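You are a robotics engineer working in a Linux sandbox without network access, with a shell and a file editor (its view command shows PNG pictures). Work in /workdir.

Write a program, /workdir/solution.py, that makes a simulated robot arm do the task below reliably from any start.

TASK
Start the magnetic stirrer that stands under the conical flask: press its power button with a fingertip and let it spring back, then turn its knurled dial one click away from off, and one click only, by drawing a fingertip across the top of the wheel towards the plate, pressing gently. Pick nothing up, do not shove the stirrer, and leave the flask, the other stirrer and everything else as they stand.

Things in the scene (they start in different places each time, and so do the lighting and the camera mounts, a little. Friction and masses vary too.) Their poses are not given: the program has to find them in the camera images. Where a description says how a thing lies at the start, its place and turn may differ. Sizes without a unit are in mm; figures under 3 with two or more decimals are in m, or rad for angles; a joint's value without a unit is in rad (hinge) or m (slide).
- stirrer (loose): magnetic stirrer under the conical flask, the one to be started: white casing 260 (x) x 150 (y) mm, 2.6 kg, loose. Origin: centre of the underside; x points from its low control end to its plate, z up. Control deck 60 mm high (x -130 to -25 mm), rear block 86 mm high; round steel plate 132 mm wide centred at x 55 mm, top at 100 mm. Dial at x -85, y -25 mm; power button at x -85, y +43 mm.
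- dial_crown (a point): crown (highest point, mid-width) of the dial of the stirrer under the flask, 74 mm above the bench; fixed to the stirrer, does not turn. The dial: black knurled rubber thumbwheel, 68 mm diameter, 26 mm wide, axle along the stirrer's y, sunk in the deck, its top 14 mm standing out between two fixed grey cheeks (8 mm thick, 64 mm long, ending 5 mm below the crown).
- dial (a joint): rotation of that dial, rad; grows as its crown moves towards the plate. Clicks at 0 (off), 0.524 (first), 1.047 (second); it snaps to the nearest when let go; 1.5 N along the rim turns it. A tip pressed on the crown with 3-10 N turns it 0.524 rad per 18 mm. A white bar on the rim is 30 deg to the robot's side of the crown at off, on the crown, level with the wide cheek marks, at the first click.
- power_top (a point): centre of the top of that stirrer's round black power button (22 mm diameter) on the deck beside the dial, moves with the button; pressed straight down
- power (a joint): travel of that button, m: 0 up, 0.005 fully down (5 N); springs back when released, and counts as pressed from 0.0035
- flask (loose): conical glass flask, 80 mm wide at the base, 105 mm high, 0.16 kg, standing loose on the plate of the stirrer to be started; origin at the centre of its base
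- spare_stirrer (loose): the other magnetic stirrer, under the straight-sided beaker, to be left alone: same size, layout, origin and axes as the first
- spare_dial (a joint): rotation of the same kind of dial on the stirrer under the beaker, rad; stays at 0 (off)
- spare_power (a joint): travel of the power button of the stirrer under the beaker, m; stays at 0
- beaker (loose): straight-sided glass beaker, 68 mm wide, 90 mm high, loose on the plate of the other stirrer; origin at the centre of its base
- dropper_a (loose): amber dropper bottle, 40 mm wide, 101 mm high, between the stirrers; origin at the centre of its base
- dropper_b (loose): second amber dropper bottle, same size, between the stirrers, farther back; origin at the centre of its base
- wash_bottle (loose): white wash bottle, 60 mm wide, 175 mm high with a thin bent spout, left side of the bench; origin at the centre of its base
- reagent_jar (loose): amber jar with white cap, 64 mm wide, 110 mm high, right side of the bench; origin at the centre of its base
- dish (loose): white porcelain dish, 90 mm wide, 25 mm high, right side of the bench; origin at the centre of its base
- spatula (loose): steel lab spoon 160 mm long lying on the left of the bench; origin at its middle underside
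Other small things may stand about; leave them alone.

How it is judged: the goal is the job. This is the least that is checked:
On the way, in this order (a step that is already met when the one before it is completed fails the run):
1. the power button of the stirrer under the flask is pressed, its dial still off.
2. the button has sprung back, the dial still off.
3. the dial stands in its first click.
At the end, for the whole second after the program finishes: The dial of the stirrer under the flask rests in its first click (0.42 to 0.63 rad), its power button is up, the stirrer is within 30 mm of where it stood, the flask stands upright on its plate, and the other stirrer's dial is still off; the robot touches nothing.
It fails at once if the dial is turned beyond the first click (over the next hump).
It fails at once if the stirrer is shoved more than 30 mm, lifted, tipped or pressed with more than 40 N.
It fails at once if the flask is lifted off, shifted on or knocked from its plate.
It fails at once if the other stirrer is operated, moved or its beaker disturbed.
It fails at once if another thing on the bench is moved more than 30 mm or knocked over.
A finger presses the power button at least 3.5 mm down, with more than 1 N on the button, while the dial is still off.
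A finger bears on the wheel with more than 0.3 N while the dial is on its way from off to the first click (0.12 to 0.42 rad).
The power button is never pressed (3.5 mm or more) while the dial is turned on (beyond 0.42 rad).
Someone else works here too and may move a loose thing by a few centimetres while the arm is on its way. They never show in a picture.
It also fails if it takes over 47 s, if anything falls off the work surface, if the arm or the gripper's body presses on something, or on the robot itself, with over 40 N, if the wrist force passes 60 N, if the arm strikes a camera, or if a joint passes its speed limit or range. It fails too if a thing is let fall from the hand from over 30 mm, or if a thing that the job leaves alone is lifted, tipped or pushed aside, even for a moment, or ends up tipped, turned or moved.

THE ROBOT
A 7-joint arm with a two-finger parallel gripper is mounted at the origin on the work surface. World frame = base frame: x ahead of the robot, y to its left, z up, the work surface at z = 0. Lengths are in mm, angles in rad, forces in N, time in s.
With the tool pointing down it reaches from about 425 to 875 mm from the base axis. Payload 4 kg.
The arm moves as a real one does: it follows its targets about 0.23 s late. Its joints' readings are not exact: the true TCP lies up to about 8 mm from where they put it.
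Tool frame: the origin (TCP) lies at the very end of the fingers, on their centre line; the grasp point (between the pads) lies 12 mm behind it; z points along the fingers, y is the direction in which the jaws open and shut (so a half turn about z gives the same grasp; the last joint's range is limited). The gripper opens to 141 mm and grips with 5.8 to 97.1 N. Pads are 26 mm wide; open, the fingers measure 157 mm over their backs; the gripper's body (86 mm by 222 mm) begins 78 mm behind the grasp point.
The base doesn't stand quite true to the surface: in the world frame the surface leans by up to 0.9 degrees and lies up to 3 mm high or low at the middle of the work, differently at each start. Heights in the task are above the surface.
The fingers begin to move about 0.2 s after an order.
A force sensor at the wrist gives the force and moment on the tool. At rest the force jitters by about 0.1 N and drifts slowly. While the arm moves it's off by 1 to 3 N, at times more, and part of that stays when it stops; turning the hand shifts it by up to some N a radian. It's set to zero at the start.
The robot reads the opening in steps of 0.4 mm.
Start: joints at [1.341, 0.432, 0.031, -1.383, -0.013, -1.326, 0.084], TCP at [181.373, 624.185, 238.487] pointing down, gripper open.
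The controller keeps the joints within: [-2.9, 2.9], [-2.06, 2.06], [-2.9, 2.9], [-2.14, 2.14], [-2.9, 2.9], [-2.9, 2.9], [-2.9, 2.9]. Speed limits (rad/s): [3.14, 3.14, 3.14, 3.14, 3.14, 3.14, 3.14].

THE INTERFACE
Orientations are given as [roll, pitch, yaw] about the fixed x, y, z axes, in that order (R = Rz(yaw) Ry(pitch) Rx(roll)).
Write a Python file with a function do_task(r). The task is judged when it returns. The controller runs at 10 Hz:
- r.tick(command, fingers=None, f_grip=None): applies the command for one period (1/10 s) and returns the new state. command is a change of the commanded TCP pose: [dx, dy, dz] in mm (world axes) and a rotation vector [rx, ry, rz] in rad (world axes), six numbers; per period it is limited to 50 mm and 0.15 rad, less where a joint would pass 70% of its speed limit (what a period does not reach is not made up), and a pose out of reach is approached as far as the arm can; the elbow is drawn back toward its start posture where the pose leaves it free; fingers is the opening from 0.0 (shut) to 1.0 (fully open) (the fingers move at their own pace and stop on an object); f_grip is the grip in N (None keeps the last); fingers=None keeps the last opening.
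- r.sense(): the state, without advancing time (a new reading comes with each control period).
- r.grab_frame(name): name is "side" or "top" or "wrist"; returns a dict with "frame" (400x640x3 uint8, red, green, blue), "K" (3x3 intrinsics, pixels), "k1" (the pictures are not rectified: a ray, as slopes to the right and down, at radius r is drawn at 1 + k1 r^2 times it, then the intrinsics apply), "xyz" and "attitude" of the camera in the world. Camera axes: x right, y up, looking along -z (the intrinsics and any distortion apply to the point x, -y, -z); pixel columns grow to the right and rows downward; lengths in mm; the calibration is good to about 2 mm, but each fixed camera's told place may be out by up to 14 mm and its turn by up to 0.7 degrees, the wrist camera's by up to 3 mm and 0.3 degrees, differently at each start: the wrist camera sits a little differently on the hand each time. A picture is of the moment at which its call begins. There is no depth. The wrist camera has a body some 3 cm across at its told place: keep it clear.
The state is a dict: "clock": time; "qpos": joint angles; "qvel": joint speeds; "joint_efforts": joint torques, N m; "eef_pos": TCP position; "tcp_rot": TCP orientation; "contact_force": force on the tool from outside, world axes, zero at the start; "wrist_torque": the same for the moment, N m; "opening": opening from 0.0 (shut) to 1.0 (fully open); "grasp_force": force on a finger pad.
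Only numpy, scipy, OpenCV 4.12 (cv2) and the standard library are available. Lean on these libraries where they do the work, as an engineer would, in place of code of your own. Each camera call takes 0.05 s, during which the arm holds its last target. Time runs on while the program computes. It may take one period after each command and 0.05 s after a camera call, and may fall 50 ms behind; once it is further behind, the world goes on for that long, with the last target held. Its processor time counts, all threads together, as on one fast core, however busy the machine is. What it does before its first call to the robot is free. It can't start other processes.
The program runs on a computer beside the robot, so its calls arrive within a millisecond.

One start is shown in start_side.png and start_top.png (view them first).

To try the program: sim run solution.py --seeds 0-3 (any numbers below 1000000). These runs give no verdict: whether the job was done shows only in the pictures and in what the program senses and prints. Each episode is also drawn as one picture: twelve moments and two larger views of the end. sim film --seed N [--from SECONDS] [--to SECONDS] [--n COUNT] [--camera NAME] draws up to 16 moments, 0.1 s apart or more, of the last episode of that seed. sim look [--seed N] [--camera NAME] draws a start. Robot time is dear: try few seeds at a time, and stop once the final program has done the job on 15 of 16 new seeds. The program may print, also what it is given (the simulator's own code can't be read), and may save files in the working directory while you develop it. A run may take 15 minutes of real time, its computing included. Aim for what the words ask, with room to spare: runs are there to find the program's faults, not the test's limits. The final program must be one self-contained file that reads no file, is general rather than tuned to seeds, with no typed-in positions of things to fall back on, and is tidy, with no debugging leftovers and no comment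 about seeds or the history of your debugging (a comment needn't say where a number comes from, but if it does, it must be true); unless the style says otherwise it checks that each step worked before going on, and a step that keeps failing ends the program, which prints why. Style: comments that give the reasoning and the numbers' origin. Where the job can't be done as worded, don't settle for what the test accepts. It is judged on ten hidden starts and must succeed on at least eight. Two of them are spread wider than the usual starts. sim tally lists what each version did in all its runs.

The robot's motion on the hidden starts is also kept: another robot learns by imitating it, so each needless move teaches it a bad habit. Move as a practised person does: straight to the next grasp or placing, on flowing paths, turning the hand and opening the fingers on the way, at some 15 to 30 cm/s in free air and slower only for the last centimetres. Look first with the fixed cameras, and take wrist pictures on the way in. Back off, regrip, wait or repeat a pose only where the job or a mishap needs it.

View /workdir/start_side.png

View /workdir/start_top.png

```bash
cd /workdir; ls -la; sim --help; sim run --help; sim look --help; sim film --help; nproc; python3 -c "import matplotlib; print(1)"
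```

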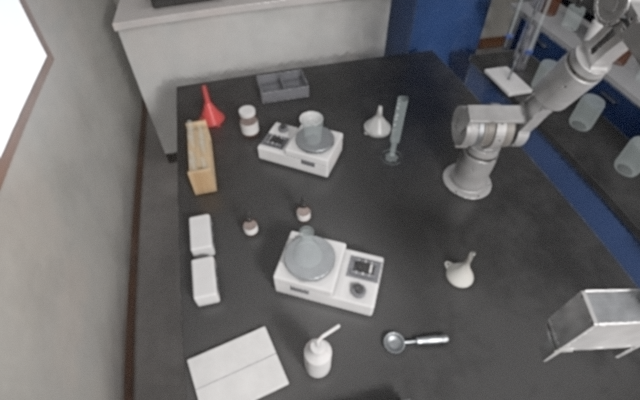

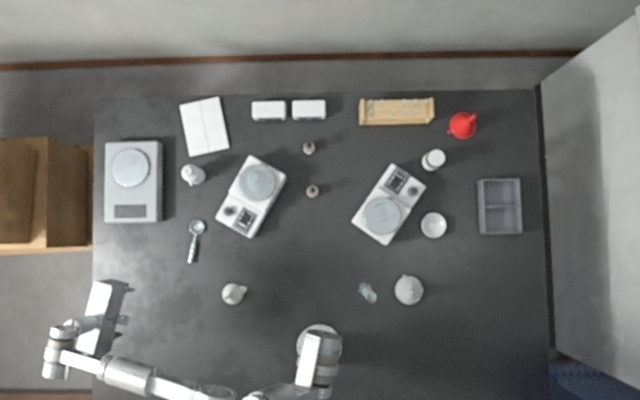

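```text
total 632
drwxr-xr-x  3 agent agent   4096 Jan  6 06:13 .
drwxr-xr-x 23 root  root    4096 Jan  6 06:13 ..
drwxr-xr-x  2 agent agent   4096 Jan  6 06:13 pics
-rw-r--r--  1 agent agent 320904 Jan  1  1970 start_side.png
-rw-r--r--  1 agent agent 307983 Jan  1  1970 start_top.png
usage: sim [-h] {run,look,film,tally} ...

positional arguments:
  {run,look,film,tally}

options:
  -h, --help            show this help message and exit
usage: sim run [-h] [--seeds SEEDS] [--film] program

positional arguments:
  program

options:
  -h, --help     show this help message and exit
  --seeds SEEDS
  --film
usage: sim look [-h] [--seed SEED] [--camera CAMERA]

options:
  -h, --help       show this help message and exit
  --seed SEED
  --camera CAMERA
usage: sim film [-h] [--seed SEED] [--from START] [--to STOP] [--n N]
                [--camera CAMERA]

options:
  -h, --help       show this help message and exit
  --seed SEED
  --from START
  --to STOP
  --n N
  --camera CAMERA
4
Traceback (most recent call last):
  File "<string>", line 1, in <module>
    import matplotlib; print(1)
    ^^^^^^^^^^^^^^^^^
ModuleNotFoundError: No module named 'matplotlib'
```

```bash
cd /workdir; sim look --seed 1; sim look --seed 2 --camera wrist; ls pics; python3 --version; pip list 2>/dev/null
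```

```text
picture: /workdir/pics/look_1.png
picture: /workdir/pics/look_2.png
look_1.png
look_2.png
Python 3.13.15
```

View /workdir/pics/look_1.png

View /workdir/pics/look_2.png

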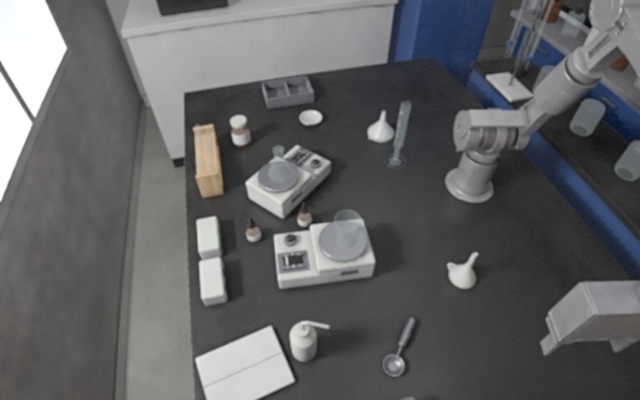

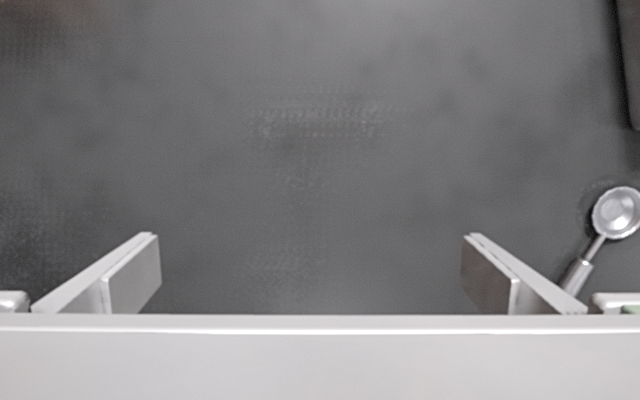

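```bash
cd /workdir; mkdir -p data; cat > cap.py <<'E'
import pickle, time, numpy as np
def do_task(r):
    d={n:r.grab_frame(n) for n in ("side","top","wrist")}
    d['s']=r.sense()
    for n in ("side","top","wrist"):
        print(n,np.round(d[n]['K'],1).tolist(),d[n]['k1'],np.round(d[n]['xyz'],1),np.round(d[n]['attitude'],3))
    print(d['s'])
    pickle.dump(d,open('data/cap_%d.pkl'%time.time_ns(),'wb'))
E
time sim run cap.py --seeds 0-11; ls data
```

```text
seed 0: ran (1.45 s)
  peaks (forces smoothed over 0.04 s; joint_speed as a share of its limit): {'wrist_N': 0.02, 'joint_speed': 0.0}
  printed:
    side [[378.4, 0.0, 310.4], [0.0, 378.4, 193.5], [0.0, 0.0, 1.0]] -0.08893040565756327 [729.9 705.9 931.7] [ 0.728 -0.023  2.939]
    top [[476.6, 0.0, 322.7], [0.0, 476.6, 198.2], [0.0, 0.0, 1.0]] -0.05213887731114917 [ 408.8  -46.3 1767.9] [ 0.09   0.008 -1.584]
    wrist [[447.5, 0.0, 311.0], [0.0, 447.5, 202.3], [0.0, 0.0, 1.0]] -0.032673794379533286 [201.8 692.7 434.8] [-0.223  0.003 -0.282]
    {'clock': 0.15, 'qpos': array([ 1.33972143,  0.43249251,  0.03428429, -1.38332793, -0.01327913,
           -1.32331254,  0.08551871]), 'qvel': array([-1.01448382e-03,  8.00334925e-05,  2.12611734e-04, -2.08118689e-04,
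            1.47287322e-03,  1.24152647e-03, -6.05979974e-04]), 'joint_efforts': array([ -0.27907079, -44.79995256,  -2.01289334,  18.74750169,
            -1.62773843,  -0.22688975,  -0.07452217]), 'eef_pos': array([180.36681407, 625.71546219, 238.32109789]), 'tcp_rot': array([-3.13988255e+00, -2.57215814e-03,  1.28854647e+00]), 'contact_force': array([ 0.0188261 ,  0.03993182, -0.04759938]), 'wrist_torque': array([ 0.0007528 , -0.00631392, -0.00184844]), 'grasp_force': 0.0, 'opening': 0.9998861372046682}
seed 1: ran (1.45 s)
  peaks (forces smoothed over 0.04 s; joint_speed as a share of its limit): {'wrist_N': 0.63, 'joint_speed': 0.0}
  printed:
    side [[378.4, 0.0, 310.4], [0.0, 378.4, 193.5], [0.0, 0.0, 1.0]] -0.08893040565756327 [741.1 727.9 935.3] [ 0.737 -0.     2.899]
    top [[476.6, 0.0, 322.7], [0.0, 476.6, 198.2], [0.0, 0.0, 1.0]] -0.05213887731114917 [ 403.   -16.5 1781.9] [ 0.085  0.008 -1.591]
    wrist [[447.5, 0.0, 311.0], [0.0, 447.5, 202.3], [0.0, 0.0, 1.0]] -0.032673794379533286 [198.1 692.2 432.2] [-0.228  0.005 -0.279]
    {'clock': 0.15, 'qpos': array([ 1.34411441,  0.43249082,  0.03415806, -1.38822094, -0.00996939,
           -1.32355197,  0.08595453]), 'qvel': array([ 0.00562011, -0.00069836, -0.00022152,  0.00058994, -0.00022077,
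            0.00086332, -0.00066224]), 'joint_efforts': array([-6.40761502e-01, -4.43003051e+01, -1.93044956e+00,  1.47300328e+01,
           -1.15172246e+00, -1.36732088e-01, -1.41882215e-02]), 'eef_pos': array([176.04539929, 624.32006347, 236.0555083 ]), 'tcp_rot': array([-3.13716383e+00,  2.81628277e-03,  1.29165032e+00]), 'contact_force': array([-0.31241483,  0.12689036,  0.02759843]), 'wrist_torque': array([-0.0035511 ,  0.03105288, -0.00846778]), 'grasp_force': 0.0, 'opening': 0.9998861372046682}
seed 2: ran (1.52 s, 0.07 s of it while the program computed)
  peaks (forces smoothed over 0.04 s; joint_speed as a share of its limit): {'wrist_N': 0.86, 'joint_speed': 0.0}
  printed:
    side [[378.4, 0.0, 310.4], [0.0, 378.4, 193.5], [0.0, 0.0, 1.0]] -0.08893040565756327 [725.4 726.  969.2] [7.130e-01 2.000e-03 2.955e+00]
    top [[476.6, 0.0, 322.7], [0.0, 476.6, 198.2], [0.0, 0.0, 1.0]] -0.05213887731114917 [ 394.6  -23.5 1793.4] [ 0.102 -0.006 -1.558]
    wrist [[447.5, 0.0, 311.0], [0.0, 447.5, 202.3], [0.0, 0.0, 1.0]] -0.032673794379533286 [202.5 692.  428.6] [-0.233  0.005 -0.284]
    {'clock': 0.2167, 'qpos': array([ 1.33793348,  0.43742968,  0.03425663, -1.38815986, -0.00997444,
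           -1.32342486,  0.08545629]), 'qvel': array([ 0.00090889, -0.00629296, -0.00032824,  0.00481038, -0.00155618,
           -0.00062417, -0.00041817]), 'joint_efforts': array([ 1.00217174e-02, -3.44103033e+01, -2.02854983e+00,  1.45877367e+01,
           -1.11127079e+00, -3.72064985e-01,  7.74755755e-02]), 'eef_pos': array([179.85386627, 623.27548545, 232.87731052]), 'tcp_rot': array([-3.13736623,  0.00756051,  1.28605573]), 'contact_force': array([-0.12800681, -0.04187426, -0.31226754]), 'wrist_torque': array([-0.00664133,  0.00325362, -0.00284103]), 'grasp_force': 0.0, 'opening': 0.9998861372046682}
seed 3: ran (1.51 s, 0.06 s of it while the program computed)
  peaks (forces smoothed over 0.04 s; joint_speed as a share of its limit): {'wrist_N': 0.41, 'joint_speed': 0.0}
  printed:
    side [[378.4, 0.0, 310.4], [0.0, 378.4, 193.5], [0.0, 0.0, 1.0]] -0.08893040565756327 [695.2 741.2 930.6] [0.764 0.012 2.938]
    top [[476.6, 0.0, 322.7], [0.0, 476.6, 198.2], [0.0, 0.0, 1.0]] -0.05213887731114917 [ 384.8  -28.8 1788.9] [ 0.089  0.004 -1.547]
    wrist [[447.5, 0.0, 311.0], [0.0, 447.5, 202.3], [0.0, 0.0, 1.0]] -0.032673794379533286 [202.7 692.3 434.6] [-0.223  0.006 -0.284]
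    {'clock': 0.2083, 'qpos': array([ 1.33766927,  0.43252874,  0.03421382, -1.38332897, -0.00999836,
           -1.32347809,  0.08493558]), 'qvel': array([ 2.64817763e-03,  1.48603744e-04,  2.87616512e-03,  1.42385513e-04,
           -2.13267985e-05, -3.75604310e-04, -7.40103320e-05]), 'joint_efforts': array([  0.43493868, -44.75741559,  -1.74687659,  18.65391303,
            -1.17976538,  -0.13652352,  -0.06491505]), 'eef_pos': array([180.54087263, 625.45530961, 238.13595419]), 'tcp_rot': array([-3.13675823e+00, -2.10002256e-03,  1.28621155e+00]), 'contact_force': array([ 0.15573922, -0.1481375 ,  0.02718198]), 'wrist_torque': array([-0.00514033, -0.03192277, -0.00490984]), 'grasp_force': 0.0, 'opening': 0.9998861372046682}
seed 4: ran (1.45 s)
  peaks (forces smoothed over 0.04 s; joint_speed as a share of its limit): {'wrist_N': 1.21, 'joint_speed': 0.0}
  printed:
    side [[378.4, 0.0, 310.4], [0.0, 378.4, 193.5], [0.0, 0.0, 1.0]] -0.08893040565756327 [753.1 699.8 952.4] [ 0.732 -0.018  2.879]
    top [[476.6, 0.0, 322.7], [0.0, 476.6, 198.2], [0.0, 0.0, 1.0]] -0.05213887731114917 [ 399.3  -27.5 1784.3] [ 0.09   0.008 -1.564]
    wrist [[447.5, 0.0, 311.0], [0.0, 447.5, 202.3], [0.0, 0.0, 1.0]] -0.032673794379533286 [198.3 692.2 432.2] [-0.228  0.005 -0.279]
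    {'clock': 0.15, 'qpos': array([ 1.34387357,  0.43249457,  0.03419397, -1.38820915, -0.00989815,
           -1.32353381,  0.08588589]), 'qvel': array([ 0.00761877, -0.00055465,  0.00052843,  0.00028136,  0.00044591,
            0.00094628,  0.0004185 ]), 'joint_efforts': array([-6.02259886e-01, -4.42692643e+01, -1.92911075e+00,  1.47803771e+01,
           -1.18368549e+00, -7.49076521e-02,  1.83805455e-02]), 'eef_pos': array([176.1535242 , 624.30147068, 236.0530432 ]), 'tcp_rot': array([-3.13707748e+00,  2.79667354e-03,  1.29149311e+00]), 'contact_force': array([ 1.38993058, -0.38503212,  0.25935184]), 'wrist_torque': array([-0.0367156 , -0.11126166, -0.00298513]), 'grasp_force': 0.0, 'opening': 0.9998861372046682}
seed 5: ran (1.5 s, 0.05 s of it while the program computed)
  peaks (forces smoothed over 0.04 s; joint_speed as a share of its limit): {'wrist_N': 0.01, 'joint_speed': 0.0}
  printed:
    side [[378.4, 0.0, 310.4], [0.0, 378.4, 193.5], [0.0, 0.0, 1.0]] -0.08893040565756327 [708.3 710.8 956.8] [0.727 0.015 2.916]
    top [[476.6, 0.0, 322.7], [0.0, 476.6, 198.2], [0.0, 0.0, 1.0]] -0.05213887731114917 [ 395.5  -31.5 1769.2] [ 0.089  0.002 -1.592]
    wrist [[447.5, 0.0, 311.0], [0.0, 447.5, 202.3], [0.0, 0.0, 1.0]] -0.032673794379533286 [200.2 694.1 431.1] [-0.228  0.005 -0.281]
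    {'clock': 0.2, 'qpos': array([ 1.34171171,  0.43739946,  0.03424114, -1.38335032, -0.00995566,
           -1.32326796,  0.08545993]), 'qvel': array([ 3.21447543e-05,  9.58946353e-04,  1.10358135e-03, -2.42679154e-04,
           -5.73259239e-05,  2.42262535e-04,  2.35667676e-04]), 'joint_efforts': array([ -0.34194095, -34.46366569,  -1.99258215,  18.54746963,
            -1.16923538,  -0.3044848 ,  -0.06967999]), 'eef_pos': array([177.98682626, 626.22375864, 234.95621241]), 'tcp_rot': array([-3.13694127e+00,  2.58275694e-03,  1.28974325e+00]), 'contact_force': array([-0.03525074, -0.09830093,  0.09868111]), 'wrist_torque': array([-0.00885127,  0.00078854,  0.00294599]), 'grasp_force': 0.0, 'opening': 0.9998861372046682}
seed 6: ran (1.45 s)
  peaks (forces smoothed over 0.04 s; joint_speed as a share of its limit): {'wrist_N': 0.54, 'joint_speed': 0.0}
  printed:
    side [[378.4, 0.0, 310.4], [0.0, 378.4, 193.5], [0.0, 0.0, 1.0]] -0.08893040565756327 [736.6 719.2 944.9] [ 0.75  -0.022  2.914]
    top [[476.6, 0.0, 322.7], [0.0, 476.6, 198.2], [0.0, 0.0, 1.0]] -0.05213887731114917 [ 437.7  -37.3 1781.8] [ 0.073 -0.005 -1.555]
    wrist [[447.5, 0.0, 311.0], [0.0, 447.5, 202.3], [0.0, 0.0, 1.0]] -0.032673794379533286 [197.7 692.3 432.1] [-0.228  0.005 -0.278]
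    {'clock': 0.15, 'qpos': array([ 1.34425661,  0.43253029,  0.03404184, -1.38826547, -0.00998775,
           -1.32350379,  0.08593184]), 'qvel': array([-0.00936036,  0.00047095, -0.00421448,  0.00060438, -0.00475935,
           -0.00074061,  0.0012345 ]), 'joint_efforts': array([ -0.79176209, -44.57265978,  -2.2267982 ,  14.7332908 ,
            -1.18728558,  -0.11160788,   0.06638085]), 'eef_pos': array([176.02640632, 624.31431509, 236.01673076]), 'tcp_rot': array([-3.13723177e+00,  2.84787338e-03,  1.29171445e+00]), 'contact_force': array([ 0.22238024, -0.25253967,  0.26431373]), 'wrist_torque': array([-0.01678599, -0.03231218, -0.00234723]), 'grasp_force': 0.0, 'opening': 0.9998861372046682}
seed 7: ran (1.45 s)
  peaks (forces smoothed over 0.04 s; joint_speed as a share of its limit): {'wrist_N': 0.14, 'joint_speed': 0.0}
  printed:
    side [[378.4, 0.0, 310.4], [0.0, 378.4, 193.5], [0.0, 0.0, 1.0]] -0.08893040565756327 [702.5 702.2 959.7] [0.694 0.022 2.899]
    top [[476.6, 0.0, 322.7], [0.0, 476.6, 198.2], [0.0, 0.0, 1.0]] -0.05213887731114917 [ 363.3  -53.1 1766. ] [ 0.116  0.02  -1.537]
    wrist [[447.5, 0.0, 311.0], [0.0, 447.5, 202.3], [0.0, 0.0, 1.0]] -0.032673794379533286 [202.4 691.1 432.2] [-0.228  0.005 -0.285]
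    {'clock': 0.15, 'qpos': array([ 1.33782942,  0.43248793,  0.03429387, -1.38813168, -0.00985398,
           -1.32345206,  0.08543522]), 'qvel': array([-3.84986354e-04,  5.25117118e-05, -4.41645091e-04,  6.51095792e-04,
           -5.40016990e-04, -1.90527628e-04,  3.62409243e-04]), 'joint_efforts': array([ 1.96081910e-01, -4.49436368e+01, -1.99727479e+00,  1.45352874e+01,
           -1.19353157e+00, -7.18158592e-02,  1.11997427e-02]), 'eef_pos': array([179.86671658, 623.31533788, 236.08402161]), 'tcp_rot': array([-3.13697803e+00,  2.63524344e-03,  1.28597817e+00]), 'contact_force': array([-0.00139948,  0.00868517, -0.11134484]), 'wrist_torque': array([ 0.00758848,  0.00230445, -0.00017602]), 'grasp_force': 0.0, 'opening': 0.9998861372046682}
seed 8: ran (1.45 s)
  peaks (forces smoothed over 0.04 s; joint_speed as a share of its limit): {'wrist_N': 0.26, 'joint_speed': 0.0}
  printed:
    side [[378.4, 0.0, 310.4], [0.0, 378.4, 193.5], [0.0, 0.0, 1.0]] -0.08893040565756327 [747.1 712.1 965. ] [ 0.736 -0.007  2.896]
    top [[476.6, 0.0, 322.7], [0.0, 476.6, 198.2], [0.0, 0.0, 1.0]] -0.05213887731114917 [ 426.1  -13.7 1783. ] [ 0.076 -0.021 -1.55 ]
    wrist [[447.5, 0.0, 311.0], [0.0, 447.5, 202.3], [0.0, 0.0, 1.0]] -0.032673794379533286 [198.  692.3 432.2] [-0.228  0.005 -0.278]
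    {'clock': 0.15, 'qpos': array([ 1.34424305,  0.43247638,  0.03416287, -1.38826708, -0.00988035,
           -1.32355573,  0.08574304]), 'qvel': array([-0.00461207,  0.00074606, -0.00225691, -0.00074307, -0.00181392,
           -0.00024677,  0.00182042]), 'joint_efforts': array([ -0.14164988, -44.32127746,  -2.1353806 ,  14.71980123,
            -1.21195239,  -0.06717906,   0.05963924]), 'eef_pos': array([175.92678446, 624.32614941, 236.04045089]), 'tcp_rot': array([-3.13707866e+00,  2.85823656e-03,  1.29197373e+00]), 'contact_force': array([-0.1276015 , -0.10318545,  0.11144306]), 'wrist_torque': array([0.00535029, 0.01048169, 0.00604208]), 'grasp_force': 0.0, 'opening': 0.9998861372046682}
seed 9: ran (1.45 s)
  peaks (forces smoothed over 0.04 s; joint_speed as a share of its limit): {'wrist_N': 0.48, 'joint_speed': 0.0}
  printed:
    side [[378.4, 0.0, 310.4], [0.0, 378.4, 193.5], [0.0, 0.0, 1.0]] -0.08893040565756327 [750.7 737.8 936.2] [ 0.731 -0.033  2.946]
    top [[476.6, 0.0, 322.7], [0.0, 476.6, 198.2], [0.0, 0.0, 1.0]] -0.05213887731114917 [ 418.5   -7.2 1789.3] [ 0.091 -0.007 -1.601]
    wrist [[447.5, 0.0, 311.0], [0.0, 447.5, 202.3], [0.0, 0.0, 1.0]] -0.032673794379533286 [198.8 693.5 434.8] [-0.223  0.002 -0.278]
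    {'clock': 0.15, 'qpos': array([ 1.3444393 ,  0.43251175,  0.0343229 , -1.38335861, -0.01320051,
           -1.32339004,  0.08580815]), 'qvel': array([ 0.00046371,  0.00169483, -0.00099346, -0.00027748, -0.00275288,
           -0.00073972,  0.0009785 ]), 'joint_efforts': array([-6.71786281e-01, -4.42289456e+01, -1.95557545e+00,  1.88181303e+01,
           -1.57099612e+00, -9.10059014e-02,  3.34534236e-02]), 'eef_pos': array([177.35570201, 626.53076192, 238.28959437]), 'tcp_rot': array([-3.13979981e+00, -2.43726586e-03,  1.29299125e+00]), 'contact_force': array([-0.89080924,  0.25824378, -0.16505253]), 'wrist_torque': array([0.02764393, 0.07696751, 0.00760916]), 'grasp_force': 0.0, 'opening': 0.9998861372046682}
seed 10: ran (1.45 s)
  peaks (forces smoothed over 0.04 s; joint_speed as a share of its limit): {'wrist_N': 0.67, 'joint_speed': 0.0}
  printed:
    side [[378.4, 0.0, 310.4], [0.0, 378.4, 193.5], [0.0, 0.0, 1.0]] -0.08893040565756327 [755.9 733.9 971.1] [ 0.726 -0.038  2.935]
    top [[476.6, 0.0, 322.7], [0.0, 476.6, 198.2], [0.0, 0.0, 1.0]] -0.05213887731114917 [ 440.8  -45.2 1794.6] [ 0.054  0.007 -1.548]
    wrist [[447.5, 0.0, 311.0], [0.0, 447.5, 202.3], [0.0, 0.0, 1.0]] -0.032673794379533286 [198.1 693.7 434.6] [-0.223  0.006 -0.278]
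    {'clock': 0.15, 'qpos': array([ 1.3443449 ,  0.43253207,  0.03425261, -1.38338201, -0.00989933,
           -1.32336597,  0.0859464 ]), 'qvel': array([-0.00772271, -0.00012042, -0.00619384, -0.00140454, -0.00629415,
           -0.00202115, -0.00032334]), 'joint_efforts': array([ -0.77171328, -44.80890369,  -2.01542734,  18.71186886,
            -1.18245671,  -0.19086526,   0.06284789]), 'eef_pos': array([176.30827395, 626.67619141, 238.10441296]), 'tcp_rot': array([-3.13663914e+00, -2.14144803e-03,  1.29188757e+00]), 'contact_force': array([-0.60710806,  0.621719  , -0.45349136]), 'wrist_torque': array([0.01226176, 0.05332708, 0.00065943]), 'grasp_force': 0.0, 'opening': 0.9998861372046682}
seed 11: ran (1.45 s)
  peaks (forces smoothed over 0.04 s; joint_speed as a share of its limit): {'wrist_N': 0.1, 'joint_speed': 0.0}
  printed:
    side [[378.4, 0.0, 310.4], [0.0, 378.4, 193.5], [0.0, 0.0, 1.0]] -0.08893040565756327 [733.6 715.6 969. ] [0.707 0.009 2.882]
    top [[476.6, 0.0, 322.7], [0.0, 476.6, 198.2], [0.0, 0.0, 1.0]] -0.05213887731114917 [ 377.2  -20.  1790.2] [ 0.096  0.004 -1.575]
    wrist [[447.5, 0.0, 311.0], [0.0, 447.5, 202.3], [0.0, 0.0, 1.0]] -0.032673794379533286 [202.9 690.9 432.3] [-0.228  0.002 -0.284]
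    {'clock': 0.15, 'qpos': array([ 1.33781019,  0.43247906,  0.03428959, -1.38827144, -0.01333642,
           -1.32366195,  0.08532465]), 'qvel': array([ 3.90708942e-04,  1.69700477e-04,  3.29163389e-04,  1.25368550e-04,
           -7.97324516e-04, -9.00540643e-05, -9.07824625e-05]), 'joint_efforts': array([ 2.19241494e-01, -4.43171075e+01, -1.84438731e+00,  1.47558143e+01,
           -1.55459631e+00, -1.52715752e-01,  4.27202547e-02]), 'eef_pos': array([181.05889703, 622.97507907, 236.20396577]), 'tcp_rot': array([-3.14037047e+00,  2.68393259e-03,  1.28691962e+00]), 'contact_force': array([-0.10743169,  0.01580544, -0.03523229]), 'wrist_torque': array([0.00370849, 0.00626222, 0.00343791]), 'grasp_force': 0.0, 'opening': 0.9998861372046682}
12 run
cap_1799216086020747386.pkl
cap_1799216087297534554.pkl
cap_1799216090081889089.pkl
cap_1799216090385645316.pkl
cap_1799216096067196003.pkl
cap_1799216097919318971.pkl
cap_1799216101457867364.pkl
cap_1799216101994822787.pkl
cap_1799216105989272582.pkl
cap_1799216106488322114.pkl
cap_1799216109706381200.pkl
cap_1799216110256431602.pkl

real	0m43.440s
user	0m0.043s
sys	0m0.008s
```

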